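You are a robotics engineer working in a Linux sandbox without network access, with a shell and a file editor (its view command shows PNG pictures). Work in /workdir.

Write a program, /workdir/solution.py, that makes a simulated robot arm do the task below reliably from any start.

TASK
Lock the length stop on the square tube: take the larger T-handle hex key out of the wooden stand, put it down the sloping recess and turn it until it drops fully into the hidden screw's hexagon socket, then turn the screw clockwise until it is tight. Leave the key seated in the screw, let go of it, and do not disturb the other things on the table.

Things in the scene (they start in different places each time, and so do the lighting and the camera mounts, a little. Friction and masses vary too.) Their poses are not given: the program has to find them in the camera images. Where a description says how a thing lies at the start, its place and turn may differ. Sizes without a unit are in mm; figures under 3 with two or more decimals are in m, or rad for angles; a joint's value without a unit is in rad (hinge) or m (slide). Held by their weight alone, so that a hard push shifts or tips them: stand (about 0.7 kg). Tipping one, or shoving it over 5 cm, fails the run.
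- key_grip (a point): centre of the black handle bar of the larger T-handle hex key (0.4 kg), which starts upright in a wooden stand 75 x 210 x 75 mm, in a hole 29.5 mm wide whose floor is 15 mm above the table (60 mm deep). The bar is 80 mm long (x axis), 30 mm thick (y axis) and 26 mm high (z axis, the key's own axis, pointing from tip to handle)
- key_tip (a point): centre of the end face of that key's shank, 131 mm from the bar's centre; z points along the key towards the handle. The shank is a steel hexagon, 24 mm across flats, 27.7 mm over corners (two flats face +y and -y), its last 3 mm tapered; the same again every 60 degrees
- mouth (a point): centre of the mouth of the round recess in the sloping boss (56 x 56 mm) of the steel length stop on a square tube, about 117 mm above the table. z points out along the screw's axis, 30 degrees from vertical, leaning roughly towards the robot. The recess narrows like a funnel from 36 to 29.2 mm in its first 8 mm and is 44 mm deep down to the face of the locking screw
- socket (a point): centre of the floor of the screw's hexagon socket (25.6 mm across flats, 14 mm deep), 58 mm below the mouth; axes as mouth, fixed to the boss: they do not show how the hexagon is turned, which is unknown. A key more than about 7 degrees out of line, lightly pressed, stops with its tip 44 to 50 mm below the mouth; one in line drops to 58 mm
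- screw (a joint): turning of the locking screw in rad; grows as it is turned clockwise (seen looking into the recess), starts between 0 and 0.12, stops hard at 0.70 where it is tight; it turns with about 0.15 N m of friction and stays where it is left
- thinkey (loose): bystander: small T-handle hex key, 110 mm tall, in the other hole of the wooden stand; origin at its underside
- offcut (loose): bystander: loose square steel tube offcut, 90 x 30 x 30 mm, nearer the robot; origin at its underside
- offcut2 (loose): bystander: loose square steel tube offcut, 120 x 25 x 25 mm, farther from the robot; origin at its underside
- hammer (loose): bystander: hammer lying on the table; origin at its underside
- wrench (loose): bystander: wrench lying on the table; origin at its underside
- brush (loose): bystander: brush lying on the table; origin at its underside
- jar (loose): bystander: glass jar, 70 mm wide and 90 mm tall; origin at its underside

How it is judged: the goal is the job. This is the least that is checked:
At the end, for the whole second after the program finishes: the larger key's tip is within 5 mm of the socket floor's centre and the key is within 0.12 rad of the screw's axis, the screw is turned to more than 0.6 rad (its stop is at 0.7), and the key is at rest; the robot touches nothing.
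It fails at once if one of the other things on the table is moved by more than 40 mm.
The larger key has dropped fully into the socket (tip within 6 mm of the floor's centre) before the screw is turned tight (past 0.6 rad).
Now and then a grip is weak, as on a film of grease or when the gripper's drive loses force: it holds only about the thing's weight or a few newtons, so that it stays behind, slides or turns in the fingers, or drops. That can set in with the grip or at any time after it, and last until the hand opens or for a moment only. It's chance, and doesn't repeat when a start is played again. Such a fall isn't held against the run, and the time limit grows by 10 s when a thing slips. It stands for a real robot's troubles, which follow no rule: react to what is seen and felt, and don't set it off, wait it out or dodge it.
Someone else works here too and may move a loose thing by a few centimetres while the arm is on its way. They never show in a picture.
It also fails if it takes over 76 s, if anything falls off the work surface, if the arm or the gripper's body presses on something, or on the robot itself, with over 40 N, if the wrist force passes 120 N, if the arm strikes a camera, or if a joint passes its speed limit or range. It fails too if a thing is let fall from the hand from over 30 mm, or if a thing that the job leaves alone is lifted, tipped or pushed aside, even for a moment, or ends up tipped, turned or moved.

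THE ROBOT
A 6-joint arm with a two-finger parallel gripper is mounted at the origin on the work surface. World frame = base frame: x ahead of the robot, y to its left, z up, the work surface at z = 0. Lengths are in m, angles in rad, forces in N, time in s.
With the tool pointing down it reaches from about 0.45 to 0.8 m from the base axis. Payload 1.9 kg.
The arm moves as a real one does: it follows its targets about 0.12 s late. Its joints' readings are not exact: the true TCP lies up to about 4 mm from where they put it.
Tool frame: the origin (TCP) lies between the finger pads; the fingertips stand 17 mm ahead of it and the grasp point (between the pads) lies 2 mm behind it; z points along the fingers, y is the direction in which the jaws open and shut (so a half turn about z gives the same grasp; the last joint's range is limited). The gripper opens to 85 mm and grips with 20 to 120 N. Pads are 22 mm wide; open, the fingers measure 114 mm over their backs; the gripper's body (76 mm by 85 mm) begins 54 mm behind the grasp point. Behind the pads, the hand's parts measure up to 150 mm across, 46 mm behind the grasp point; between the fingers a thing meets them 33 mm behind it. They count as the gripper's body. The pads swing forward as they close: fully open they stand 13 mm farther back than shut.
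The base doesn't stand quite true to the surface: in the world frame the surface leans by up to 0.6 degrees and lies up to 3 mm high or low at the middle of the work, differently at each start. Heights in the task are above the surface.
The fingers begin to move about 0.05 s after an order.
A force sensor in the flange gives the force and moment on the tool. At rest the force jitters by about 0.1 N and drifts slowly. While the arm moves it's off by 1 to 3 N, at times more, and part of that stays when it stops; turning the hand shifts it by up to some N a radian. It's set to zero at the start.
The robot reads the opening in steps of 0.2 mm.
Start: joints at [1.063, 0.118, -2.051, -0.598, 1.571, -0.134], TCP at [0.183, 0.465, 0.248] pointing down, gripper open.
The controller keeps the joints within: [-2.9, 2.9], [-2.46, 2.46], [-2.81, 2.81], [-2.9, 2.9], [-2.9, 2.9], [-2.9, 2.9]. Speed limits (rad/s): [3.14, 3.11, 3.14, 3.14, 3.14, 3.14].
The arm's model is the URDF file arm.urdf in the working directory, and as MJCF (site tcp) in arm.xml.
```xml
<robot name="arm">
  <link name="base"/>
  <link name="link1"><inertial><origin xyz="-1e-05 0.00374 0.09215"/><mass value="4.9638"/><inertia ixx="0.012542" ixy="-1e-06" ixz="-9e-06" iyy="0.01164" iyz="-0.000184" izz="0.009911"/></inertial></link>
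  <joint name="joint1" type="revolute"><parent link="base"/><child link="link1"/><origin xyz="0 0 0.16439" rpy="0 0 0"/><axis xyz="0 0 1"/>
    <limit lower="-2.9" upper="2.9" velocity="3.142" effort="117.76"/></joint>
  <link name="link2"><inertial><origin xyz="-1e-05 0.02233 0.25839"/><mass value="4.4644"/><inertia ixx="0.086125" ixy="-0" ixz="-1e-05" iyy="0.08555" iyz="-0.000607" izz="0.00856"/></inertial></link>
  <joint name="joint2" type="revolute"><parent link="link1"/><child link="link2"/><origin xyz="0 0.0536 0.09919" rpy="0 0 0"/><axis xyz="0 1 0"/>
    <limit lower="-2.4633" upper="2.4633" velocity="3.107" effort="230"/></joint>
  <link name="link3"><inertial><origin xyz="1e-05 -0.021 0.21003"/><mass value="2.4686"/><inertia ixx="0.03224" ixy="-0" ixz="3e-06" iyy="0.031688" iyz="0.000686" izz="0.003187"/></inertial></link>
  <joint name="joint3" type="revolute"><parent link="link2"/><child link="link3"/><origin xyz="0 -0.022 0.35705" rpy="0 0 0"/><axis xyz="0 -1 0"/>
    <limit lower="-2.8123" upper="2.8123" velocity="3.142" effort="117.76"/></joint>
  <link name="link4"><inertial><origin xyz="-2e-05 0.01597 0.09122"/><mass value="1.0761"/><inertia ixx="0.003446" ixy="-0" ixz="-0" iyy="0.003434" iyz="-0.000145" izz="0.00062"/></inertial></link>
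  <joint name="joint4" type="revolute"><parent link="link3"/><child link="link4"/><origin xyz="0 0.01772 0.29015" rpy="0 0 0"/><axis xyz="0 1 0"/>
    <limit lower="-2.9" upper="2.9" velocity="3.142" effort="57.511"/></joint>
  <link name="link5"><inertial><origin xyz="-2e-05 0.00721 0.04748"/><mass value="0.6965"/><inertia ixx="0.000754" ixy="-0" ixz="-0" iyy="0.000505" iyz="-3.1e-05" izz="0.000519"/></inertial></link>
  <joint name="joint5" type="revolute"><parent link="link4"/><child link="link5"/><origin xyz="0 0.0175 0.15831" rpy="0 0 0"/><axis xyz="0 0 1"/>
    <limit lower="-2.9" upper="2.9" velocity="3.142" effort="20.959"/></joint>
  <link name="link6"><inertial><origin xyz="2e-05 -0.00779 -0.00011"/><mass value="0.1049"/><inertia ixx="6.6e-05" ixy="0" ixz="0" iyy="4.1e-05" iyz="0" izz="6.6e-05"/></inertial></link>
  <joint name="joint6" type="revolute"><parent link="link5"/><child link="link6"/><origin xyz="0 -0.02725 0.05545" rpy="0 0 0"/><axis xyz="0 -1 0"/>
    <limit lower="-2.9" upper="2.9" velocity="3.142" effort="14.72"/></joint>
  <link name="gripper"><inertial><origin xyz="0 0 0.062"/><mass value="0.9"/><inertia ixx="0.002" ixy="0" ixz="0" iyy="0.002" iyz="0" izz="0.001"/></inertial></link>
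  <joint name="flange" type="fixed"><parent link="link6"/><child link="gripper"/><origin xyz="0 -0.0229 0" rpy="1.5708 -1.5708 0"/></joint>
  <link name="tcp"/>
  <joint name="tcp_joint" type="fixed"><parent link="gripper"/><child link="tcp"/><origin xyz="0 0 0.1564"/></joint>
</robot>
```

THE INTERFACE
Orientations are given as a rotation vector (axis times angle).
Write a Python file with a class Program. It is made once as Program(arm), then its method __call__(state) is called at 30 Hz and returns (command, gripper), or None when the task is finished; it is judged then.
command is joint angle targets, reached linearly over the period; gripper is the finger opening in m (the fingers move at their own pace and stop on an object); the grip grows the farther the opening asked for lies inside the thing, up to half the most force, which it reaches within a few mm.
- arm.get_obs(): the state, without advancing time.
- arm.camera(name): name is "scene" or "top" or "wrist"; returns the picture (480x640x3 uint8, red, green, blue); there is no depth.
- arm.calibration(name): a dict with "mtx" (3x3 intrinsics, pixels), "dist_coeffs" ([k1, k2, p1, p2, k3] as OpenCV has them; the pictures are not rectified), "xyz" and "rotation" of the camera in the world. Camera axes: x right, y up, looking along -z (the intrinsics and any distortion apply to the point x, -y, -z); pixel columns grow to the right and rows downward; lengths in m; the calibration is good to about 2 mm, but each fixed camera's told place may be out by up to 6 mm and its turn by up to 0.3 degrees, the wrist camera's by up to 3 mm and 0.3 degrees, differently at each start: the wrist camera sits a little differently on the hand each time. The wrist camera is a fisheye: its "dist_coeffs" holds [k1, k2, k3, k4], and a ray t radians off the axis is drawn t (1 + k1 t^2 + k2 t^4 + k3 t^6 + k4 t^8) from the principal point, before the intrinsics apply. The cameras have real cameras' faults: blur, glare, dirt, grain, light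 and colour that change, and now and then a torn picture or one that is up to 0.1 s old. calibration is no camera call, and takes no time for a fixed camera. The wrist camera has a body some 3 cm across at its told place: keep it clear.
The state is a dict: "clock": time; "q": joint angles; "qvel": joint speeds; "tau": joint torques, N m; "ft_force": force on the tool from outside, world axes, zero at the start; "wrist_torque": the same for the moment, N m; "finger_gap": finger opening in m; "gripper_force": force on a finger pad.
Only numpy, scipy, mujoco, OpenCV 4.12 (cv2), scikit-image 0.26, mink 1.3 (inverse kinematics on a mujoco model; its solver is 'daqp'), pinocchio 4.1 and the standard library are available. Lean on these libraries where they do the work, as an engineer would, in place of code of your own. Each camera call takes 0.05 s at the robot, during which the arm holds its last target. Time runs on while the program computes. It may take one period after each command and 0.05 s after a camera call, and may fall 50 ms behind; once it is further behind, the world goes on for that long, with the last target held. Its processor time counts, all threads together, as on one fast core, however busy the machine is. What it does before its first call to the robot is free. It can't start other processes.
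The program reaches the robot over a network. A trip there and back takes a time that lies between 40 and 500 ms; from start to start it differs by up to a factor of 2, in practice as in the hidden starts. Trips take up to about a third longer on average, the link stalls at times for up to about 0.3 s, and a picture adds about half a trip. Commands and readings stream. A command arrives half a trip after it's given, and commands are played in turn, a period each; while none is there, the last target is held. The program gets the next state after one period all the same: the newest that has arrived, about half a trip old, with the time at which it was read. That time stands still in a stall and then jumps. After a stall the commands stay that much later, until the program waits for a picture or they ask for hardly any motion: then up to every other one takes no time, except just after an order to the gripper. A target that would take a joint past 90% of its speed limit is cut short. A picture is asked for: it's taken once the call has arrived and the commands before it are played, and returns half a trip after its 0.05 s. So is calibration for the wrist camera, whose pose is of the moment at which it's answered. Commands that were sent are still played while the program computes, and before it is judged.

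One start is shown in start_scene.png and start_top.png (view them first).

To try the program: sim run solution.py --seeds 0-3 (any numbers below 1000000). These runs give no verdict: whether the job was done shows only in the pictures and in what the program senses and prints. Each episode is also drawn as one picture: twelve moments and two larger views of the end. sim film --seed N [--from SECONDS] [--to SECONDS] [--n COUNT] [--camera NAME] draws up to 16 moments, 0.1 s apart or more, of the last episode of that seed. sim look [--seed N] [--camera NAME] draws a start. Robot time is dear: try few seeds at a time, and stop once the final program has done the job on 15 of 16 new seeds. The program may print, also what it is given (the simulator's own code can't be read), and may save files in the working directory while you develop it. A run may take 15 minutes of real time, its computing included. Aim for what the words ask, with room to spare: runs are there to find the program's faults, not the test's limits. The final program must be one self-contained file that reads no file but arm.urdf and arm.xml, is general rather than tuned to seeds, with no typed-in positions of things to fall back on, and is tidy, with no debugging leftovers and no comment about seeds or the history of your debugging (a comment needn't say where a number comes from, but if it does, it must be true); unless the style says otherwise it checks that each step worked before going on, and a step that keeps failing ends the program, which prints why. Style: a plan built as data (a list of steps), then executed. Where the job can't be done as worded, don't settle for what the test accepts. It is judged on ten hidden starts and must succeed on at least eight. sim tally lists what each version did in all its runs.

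View /workdir/start_scene.png

View /workdir/start_top.png

```bash
cd /workdir; ls -la; cat arm.xml; sim --help; sim run --help; sim look --help; sim film --help; nproc; which python python3
```

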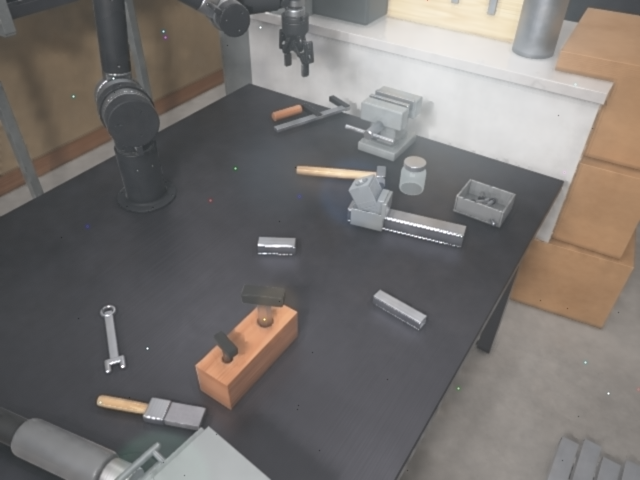

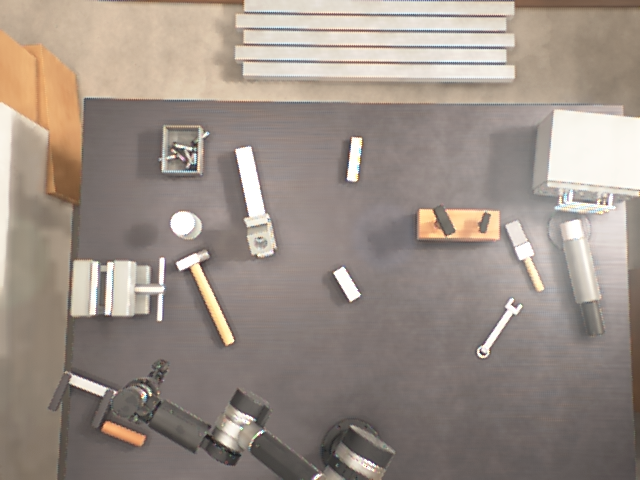

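```text
total 684
drwxr-xr-x  3 agent agent   4096 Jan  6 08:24 .
drwxr-xr-x 23 root  root    4096 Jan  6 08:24 ..
-rw-r--r--  1 agent agent   3038 Jan  1  1970 arm.urdf
-rw-r--r--  1 agent agent   2075 Jan  1  1970 arm.xml
drwxr-xr-x  2 agent agent   4096 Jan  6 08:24 pics
-rw-r--r--  1 agent agent 299044 Jan  1  1970 start_scene.png
-rw-r--r--  1 agent agent 376062 Jan  1  1970 start_top.png
<mujoco model="arm">
  <compiler angle="radian" eulerseq="XYZ"/>
  <worldbody>
    <body name="link1" pos="0 0 0.16439" euler="0 0 0">
      <joint name="joint1" axis="0 0 1" range="-2.9 2.9" armature="2.7"/>
      <inertial pos="-1e-05 0.00374 0.09215" mass="4.9638" fullinertia="0.012542 0.01164 0.009911 -1e-06 -9e-06 -0.000184"/>
      <body name="link2" pos="0 0.0536 0.09919" euler="0 0 0">
        <joint name="joint2" axis="0 1 0" range="-2.4633 2.4633" armature="7.08"/>
        <inertial pos="-1e-05 0.02233 0.25839" mass="4.4644" fullinertia="0.086125 0.08555 0.00856 -0 -1e-05 -0.000607"/>
        <body name="link3" pos="0 -0.022 0.35705" euler="0 0 0">
          <joint name="joint3" axis="0 -1 0" range="-2.8123 2.8123" armature="2.45"/>
          <inertial pos="1e-05 -0.021 0.21003" mass="2.4686" fullinertia="0.03224 0.031688 0.003187 -0 3e-06 0.000686"/>
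          <body name="link4" pos="0 0.01772 0.29015" euler="0 0 0">
            <joint name="joint4" axis="0 1 0" range="-2.9 2.9" armature="0.511"/>
            <inertial pos="-2e-05 0.01597 0.09122" mass="1.0761" fullinertia="0.003446 0.003434 0.00062 -0 -0 -0.000145"/>
            <body name="link5" pos="0 0.0175 0.15831" euler="0 0 0">
              <joint name="joint5" axis="0 0 1" range="-2.9 2.9" armature="0.273"/>
              <inertial pos="-2e-05 0.00721 0.04748" mass="0.6965" fullinertia="0.000754 0.000505 0.000519 -0 -0 -3.1e-05"/>
              <body name="link6" pos="0 -0.02725 0.05545" euler="0 0 0">
                <joint name="joint6" axis="0 -1 0" range="-2.9 2.9" armature="0.228"/>
                <inertial pos="2e-05 -0.00779 -0.00011" mass="0.1049" fullinertia="6.6e-05 4.1e-05 6.6e-05 0 0 0"/>
                <body name="gripper" pos="0 -0.0229 0" euler="1.5708 -1.5708 0">
                  <inertial pos="0 0 0.062" mass="0.9" diaginertia="0.002 0.002 0.001"/>
                  <site name="tcp" pos="0 0 0.1564"/>
                </body>
              </body>
            </body>
          </body>
        </body>
      </body>
    </body>
  </worldbody>
</mujoco>usage: sim [-h] {run,look,film,tally} ...

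positional arguments:
  {run,look,film,tally}

options:
  -h, --help            show this help message and exit
usage: sim run [-h] [--seeds SEEDS] [--film] program

positional arguments:
  program

options:
  -h, --help     show this help message and exit
  --seeds SEEDS
  --film
usage: sim look [-h] [--seed SEED] [--camera CAMERA]

options:
  -h, --help       show this help message and exit
  --seed SEED
  --camera CAMERA
usage: sim film [-h] [--seed SEED] [--from START] [--to STOP] [--n N]
                [--camera CAMERA]

options:
  -h, --help       show this help message and exit
  --seed SEED
  --from START
  --to STOP
  --n N
  --camera CAMERA
4
/bin/python
/bin/python3
```

```bash
cd /workdir; for s in 0 1 2; do for c in top scene wrist; do sim look --seed $s --camera $c; done; done; ls pics; sim tally
```

```text
picture: /workdir/pics/look_1.png
picture: /workdir/pics/look_2.png
picture: /workdir/pics/look_3.png
picture: /workdir/pics/look_4.png
picture: /workdir/pics/look_5.png
picture: /workdir/pics/look_6.png
picture: /workdir/pics/look_7.png
picture: /workdir/pics/look_8.png
picture: /workdir/pics/look_9.png
look_1.png
look_2.png
look_3.png
look_4.png
look_5.png
look_6.png
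look_7.png
look_8.png
look_9.png
no runs yet
```

```bash
cd /workdir; for s in 3 4 5 6 7 8 9 10 11; do sim look --seed $s --camera top; done; python -c "
import cv2,numpy as np
im=[cv2.imread(f'pics/look_{i}.png') for i in range(1,10)]
print(im[0].shape)
cv2.imwrite('m.png',np.vstack([np.hstack(im[i*3:i*3+3]) for i in range(3)]))
im=[cv2.imread(f'pics/look_{i}.png') for i in range(10,19)]
cv2.imwrite('m2.png',np.vstack([np.hstack(im[i*3:i*3+3]) for i in range(3)]))
"
```

View /workdir/m.png

View /workdir/m2.png

```text
picture: /workdir/pics/look_10.png
picture: /workdir/pics/look_11.png
picture: /workdir/pics/look_12.png
picture: /workdir/pics/look_13.png
picture: /workdir/pics/look_14.png
picture: /workdir/pics/look_15.png
picture: /workdir/pics/look_16.png
picture: /workdir/pics/look_17.png
picture: /workdir/pics/look_18.png
(480, 640, 3)
```

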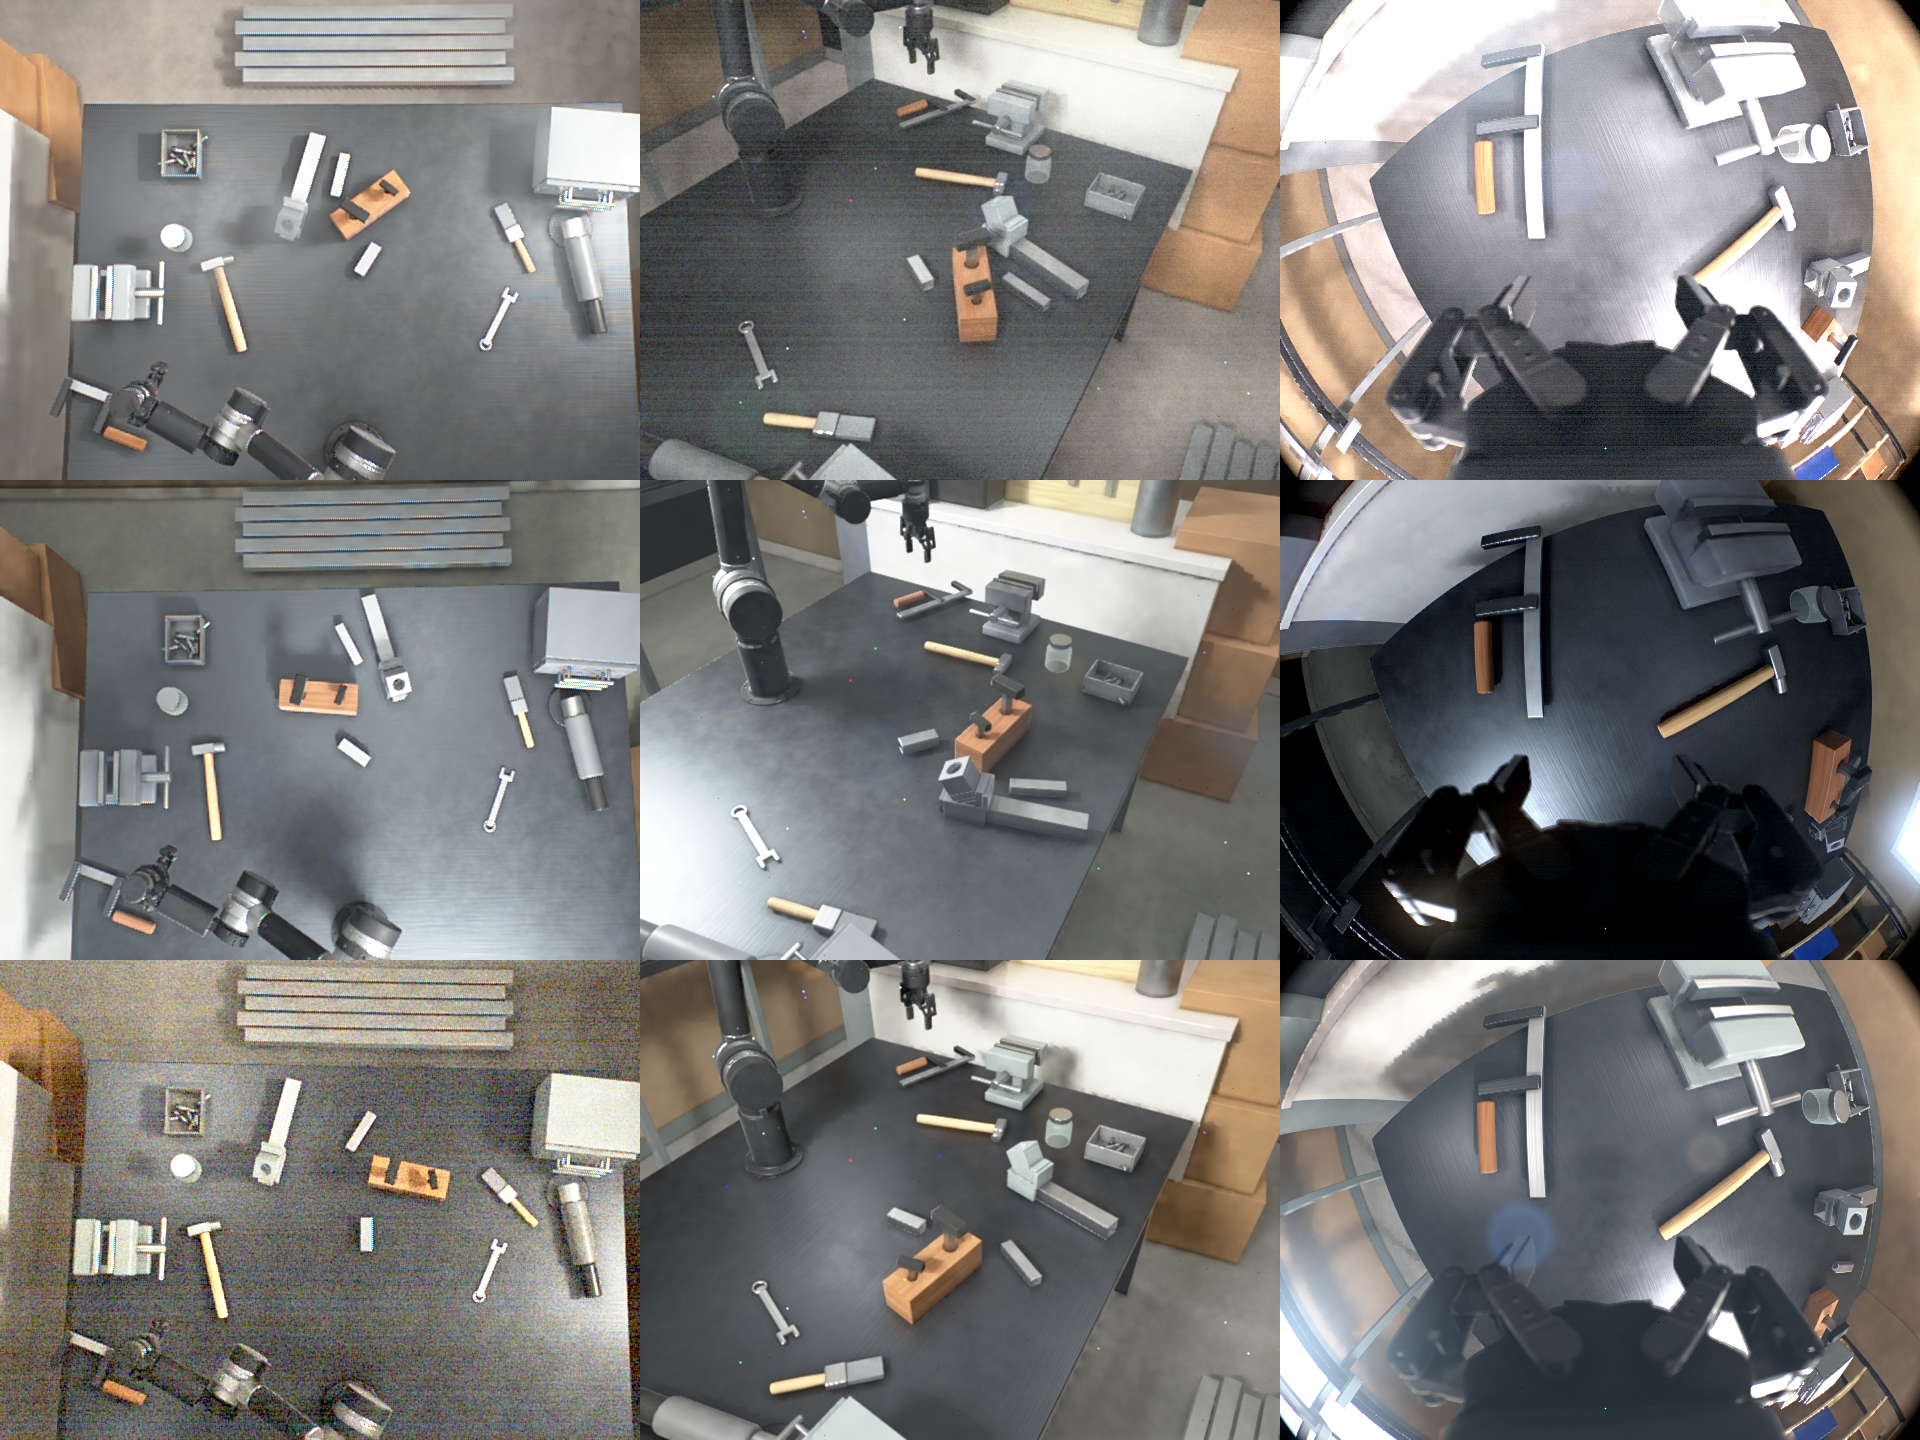

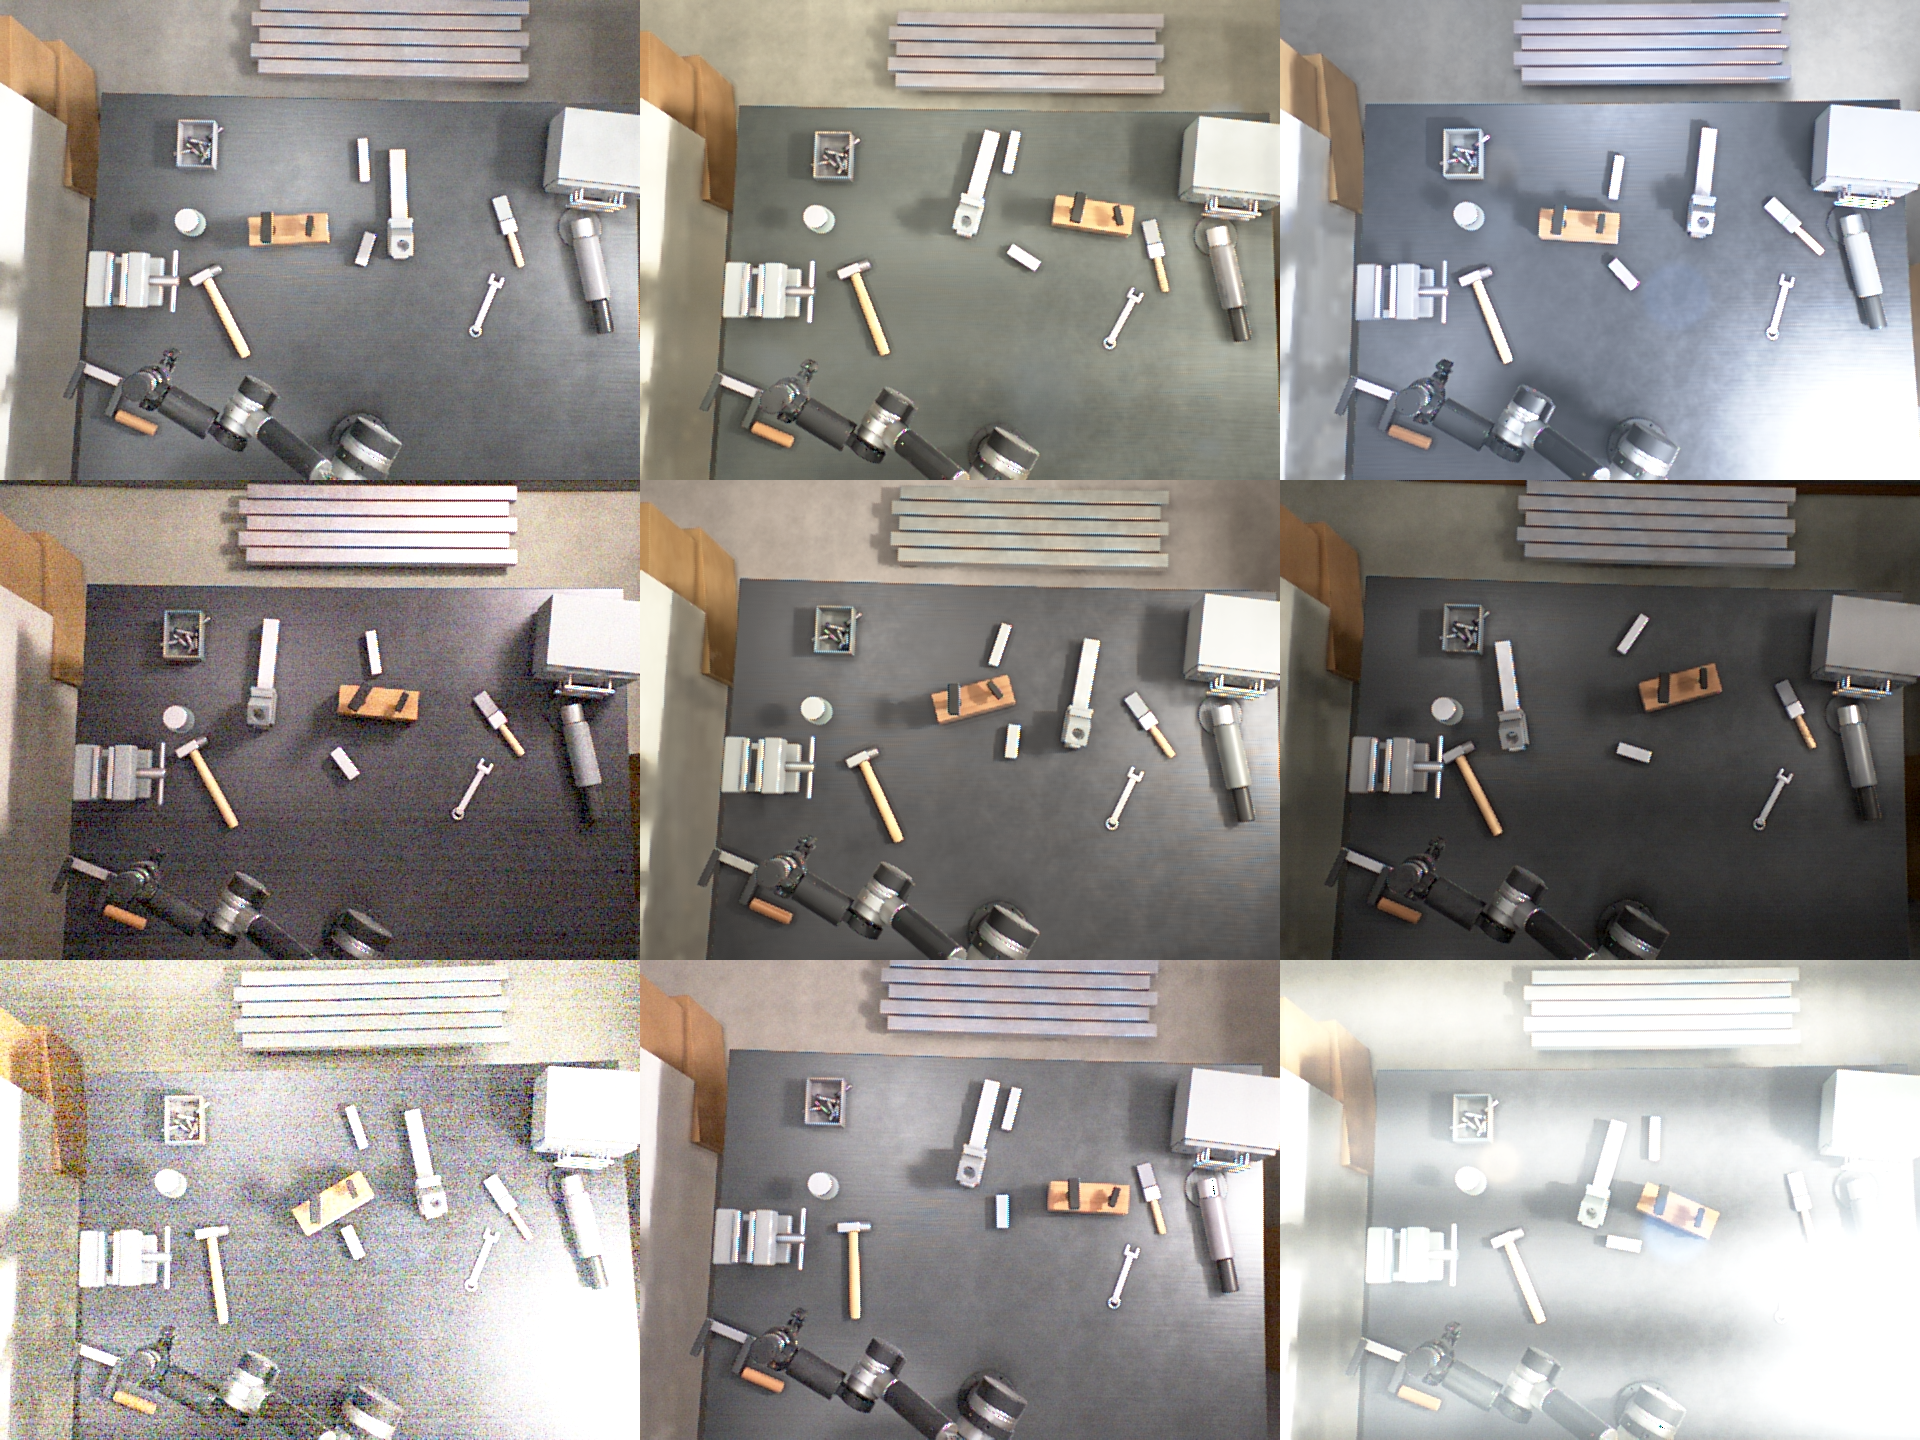

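```bash
cd /workdir; mkdir -p dev data; cat > dev/probe0.py <<'E'
import numpy as np, pickle, time, os
class Program:
    def __init__(s, arm):
        s.arm=arm; s.n=0
        d={}
        t=[arm.get_obs()['clock']]
        for c in ('top','scene','wrist'):
            d[c+'_cal']=arm.calibration(c); t.append(arm.get_obs()['clock'])
            d[c]=[arm.camera(c) for _ in range(3)]; t.append(arm.get_obs()['clock'])
            print(c,d[c+'_cal'])
        d['obs']=arm.get_obs(); print(d['obs'],t, os.getcwd())
        k=len(os.listdir('data'))
        pickle.dump(d,open(f'data/p0_{k}.pkl','wb'))
    def __call__(s,st):
        s.n+=1
        print(st['clock'])
        if s.n>3: return None
        return st['q'],0.085
E
sim run dev/probe0.py --seeds 0-1; ls data
```

```text
seed 0: ran (4.53 s)
  peaks (forces smoothed over 0.04 s; joint_speed as a share of its limit): {'wrist_N': 0.02, 'joint_speed': 0.0}
  printed:
    top {'mtx': array([[760.6,   0. , 347.9],
           [  0. , 760.6, 228.9],
           [  0. ,   0. ,   1. ]]), 'dist_coeffs': array([0.0874, 0.    , 0.    , 0.    , 0.    ]), 'xyz': array([0.34853613, 0.00754187, 2.08501105]), 'rotation': array([ 0.09807036, -0.09055347, -1.57637768])}
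    scene {'mtx': array([[535.39,   0.  , 319.5 ],
           [  0.  , 535.39, 239.5 ],
           [  0.  ,   0.  ,   1.  ]]), 'dist_coeffs': array([0., 0., 0., 0., 0.]), 'xyz': array([ 1.03913686, -0.7498971 ,  0.8958028 ]), 'rotation': array([0.83473525, 0.22772409, 0.50766723])}
    wrist {'mtx': array([[247.508,   0.   , 319.156],
           [  0.   , 247.568, 237.292],
           [  0.   ,   0.   ,   1.   ]]), 'dist_coeffs': array([-0.02238,  0.00092, -0.00021, -0.00045]), 'xyz': array([0.20302633, 0.52746634, 0.37281792]), 'rotation': array([-0.26092503,  0.04911803, -0.37114016])}
    {'clock': 2.9583, 'q': array([ 1.06300425,  0.1182107 , -2.05139783, -0.59755979,  1.57079541,
           -0.13400876]), 'qvel': array([-0.00155063,  0.00063533,  0.0005209 ,  0.001116  , -0.00086883,
            0.00103431]), 'tau': array([-9.43969236e-02, -1.88209825e+01,  1.51815001e+01, -4.45410229e+00,
            7.78107011e-03,  9.32158955e-04]), 'ft_force': array([ 0.17220319,  0.21018158, -0.1426992 ]), 'wrist_torque': array([ 2.87859018e-06, -9.62534873e-03,  4.31486803e-03]), 'gripper_force': 0.0, 'finger_gap': 0.08537399999999999} [0.0, 0.0, 0.8583, 0.8583, 1.75, 1.9667, 2.9583] /workdir
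    2.9583
    3.0
    3.0333
    3.05
seed 1: ran (4.41 s)
  peaks (forces smoothed over 0.04 s; joint_speed as a share of its limit): {'wrist_N': 0.02, 'joint_speed': 0.0}
  printed:
    top {'mtx': array([[760.6,   0. , 347.9],
           [  0. , 760.6, 228.9],
           [  0. ,   0. ,   1. ]]), 'dist_coeffs': array([0.0874, 0.    , 0.    , 0.    , 0.    ]), 'xyz': array([0.34809976, 0.03087304, 2.10529047]), 'rotation': array([ 0.09450648, -0.08942204, -1.58916464])}
    scene {'mtx': array([[535.39,   0.  , 319.5 ],
           [  0.  , 535.39, 239.5 ],
           [  0.  ,   0.  ,   1.  ]]), 'dist_coeffs': array([0., 0., 0., 0., 0.]), 'xyz': array([ 1.04886648, -0.76584394,  0.85558904]), 'rotation': array([0.86833541, 0.23648439, 0.49553899])}
    wrist {'mtx': array([[247.508,   0.   , 319.156],
           [  0.   , 247.568, 237.292],
           [  0.   ,   0.   ,   1.   ]]), 'dist_coeffs': array([-0.02238,  0.00092, -0.00021, -0.00045]), 'xyz': array([0.20302257, 0.52746903, 0.37282665]), 'rotation': array([-0.26091429,  0.04911468, -0.3711349 ])}
    {'clock': 2.8333, 'q': array([ 1.06299809,  0.11821439, -2.05139454, -0.59757092,  1.57080115,
           -0.13400138]), 'qvel': array([ 1.86088291e-04,  4.71697647e-04,  5.45699098e-04,  3.53446550e-06,
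            1.37758939e-03, -9.00752922e-04]), 'tau': array([-1.80548286e-01, -1.86418542e+01,  2.01045233e+01, -4.33555830e+00,
           -6.50289032e-02, -1.58702866e-02]), 'ft_force': array([ 0.0324836 ,  0.22200548, -0.11702334]), 'wrist_torque': array([ 0.00774569, -0.00209677,  0.00164008]), 'gripper_force': 0.0, 'finger_gap': 0.08537399999999999} [0.0, 0.0, 0.8417, 0.8417, 1.775, 1.9417, 2.8333] /workdir
    2.8333
    2.875
    2.9083
    2.9417
seed 0 drawn, picture: /workdir/pics/film_2_0.png
seed 1 drawn, picture: /workdir/pics/film_2_1.png
2 run
p0_0.pkl
p0_1.pkl
```

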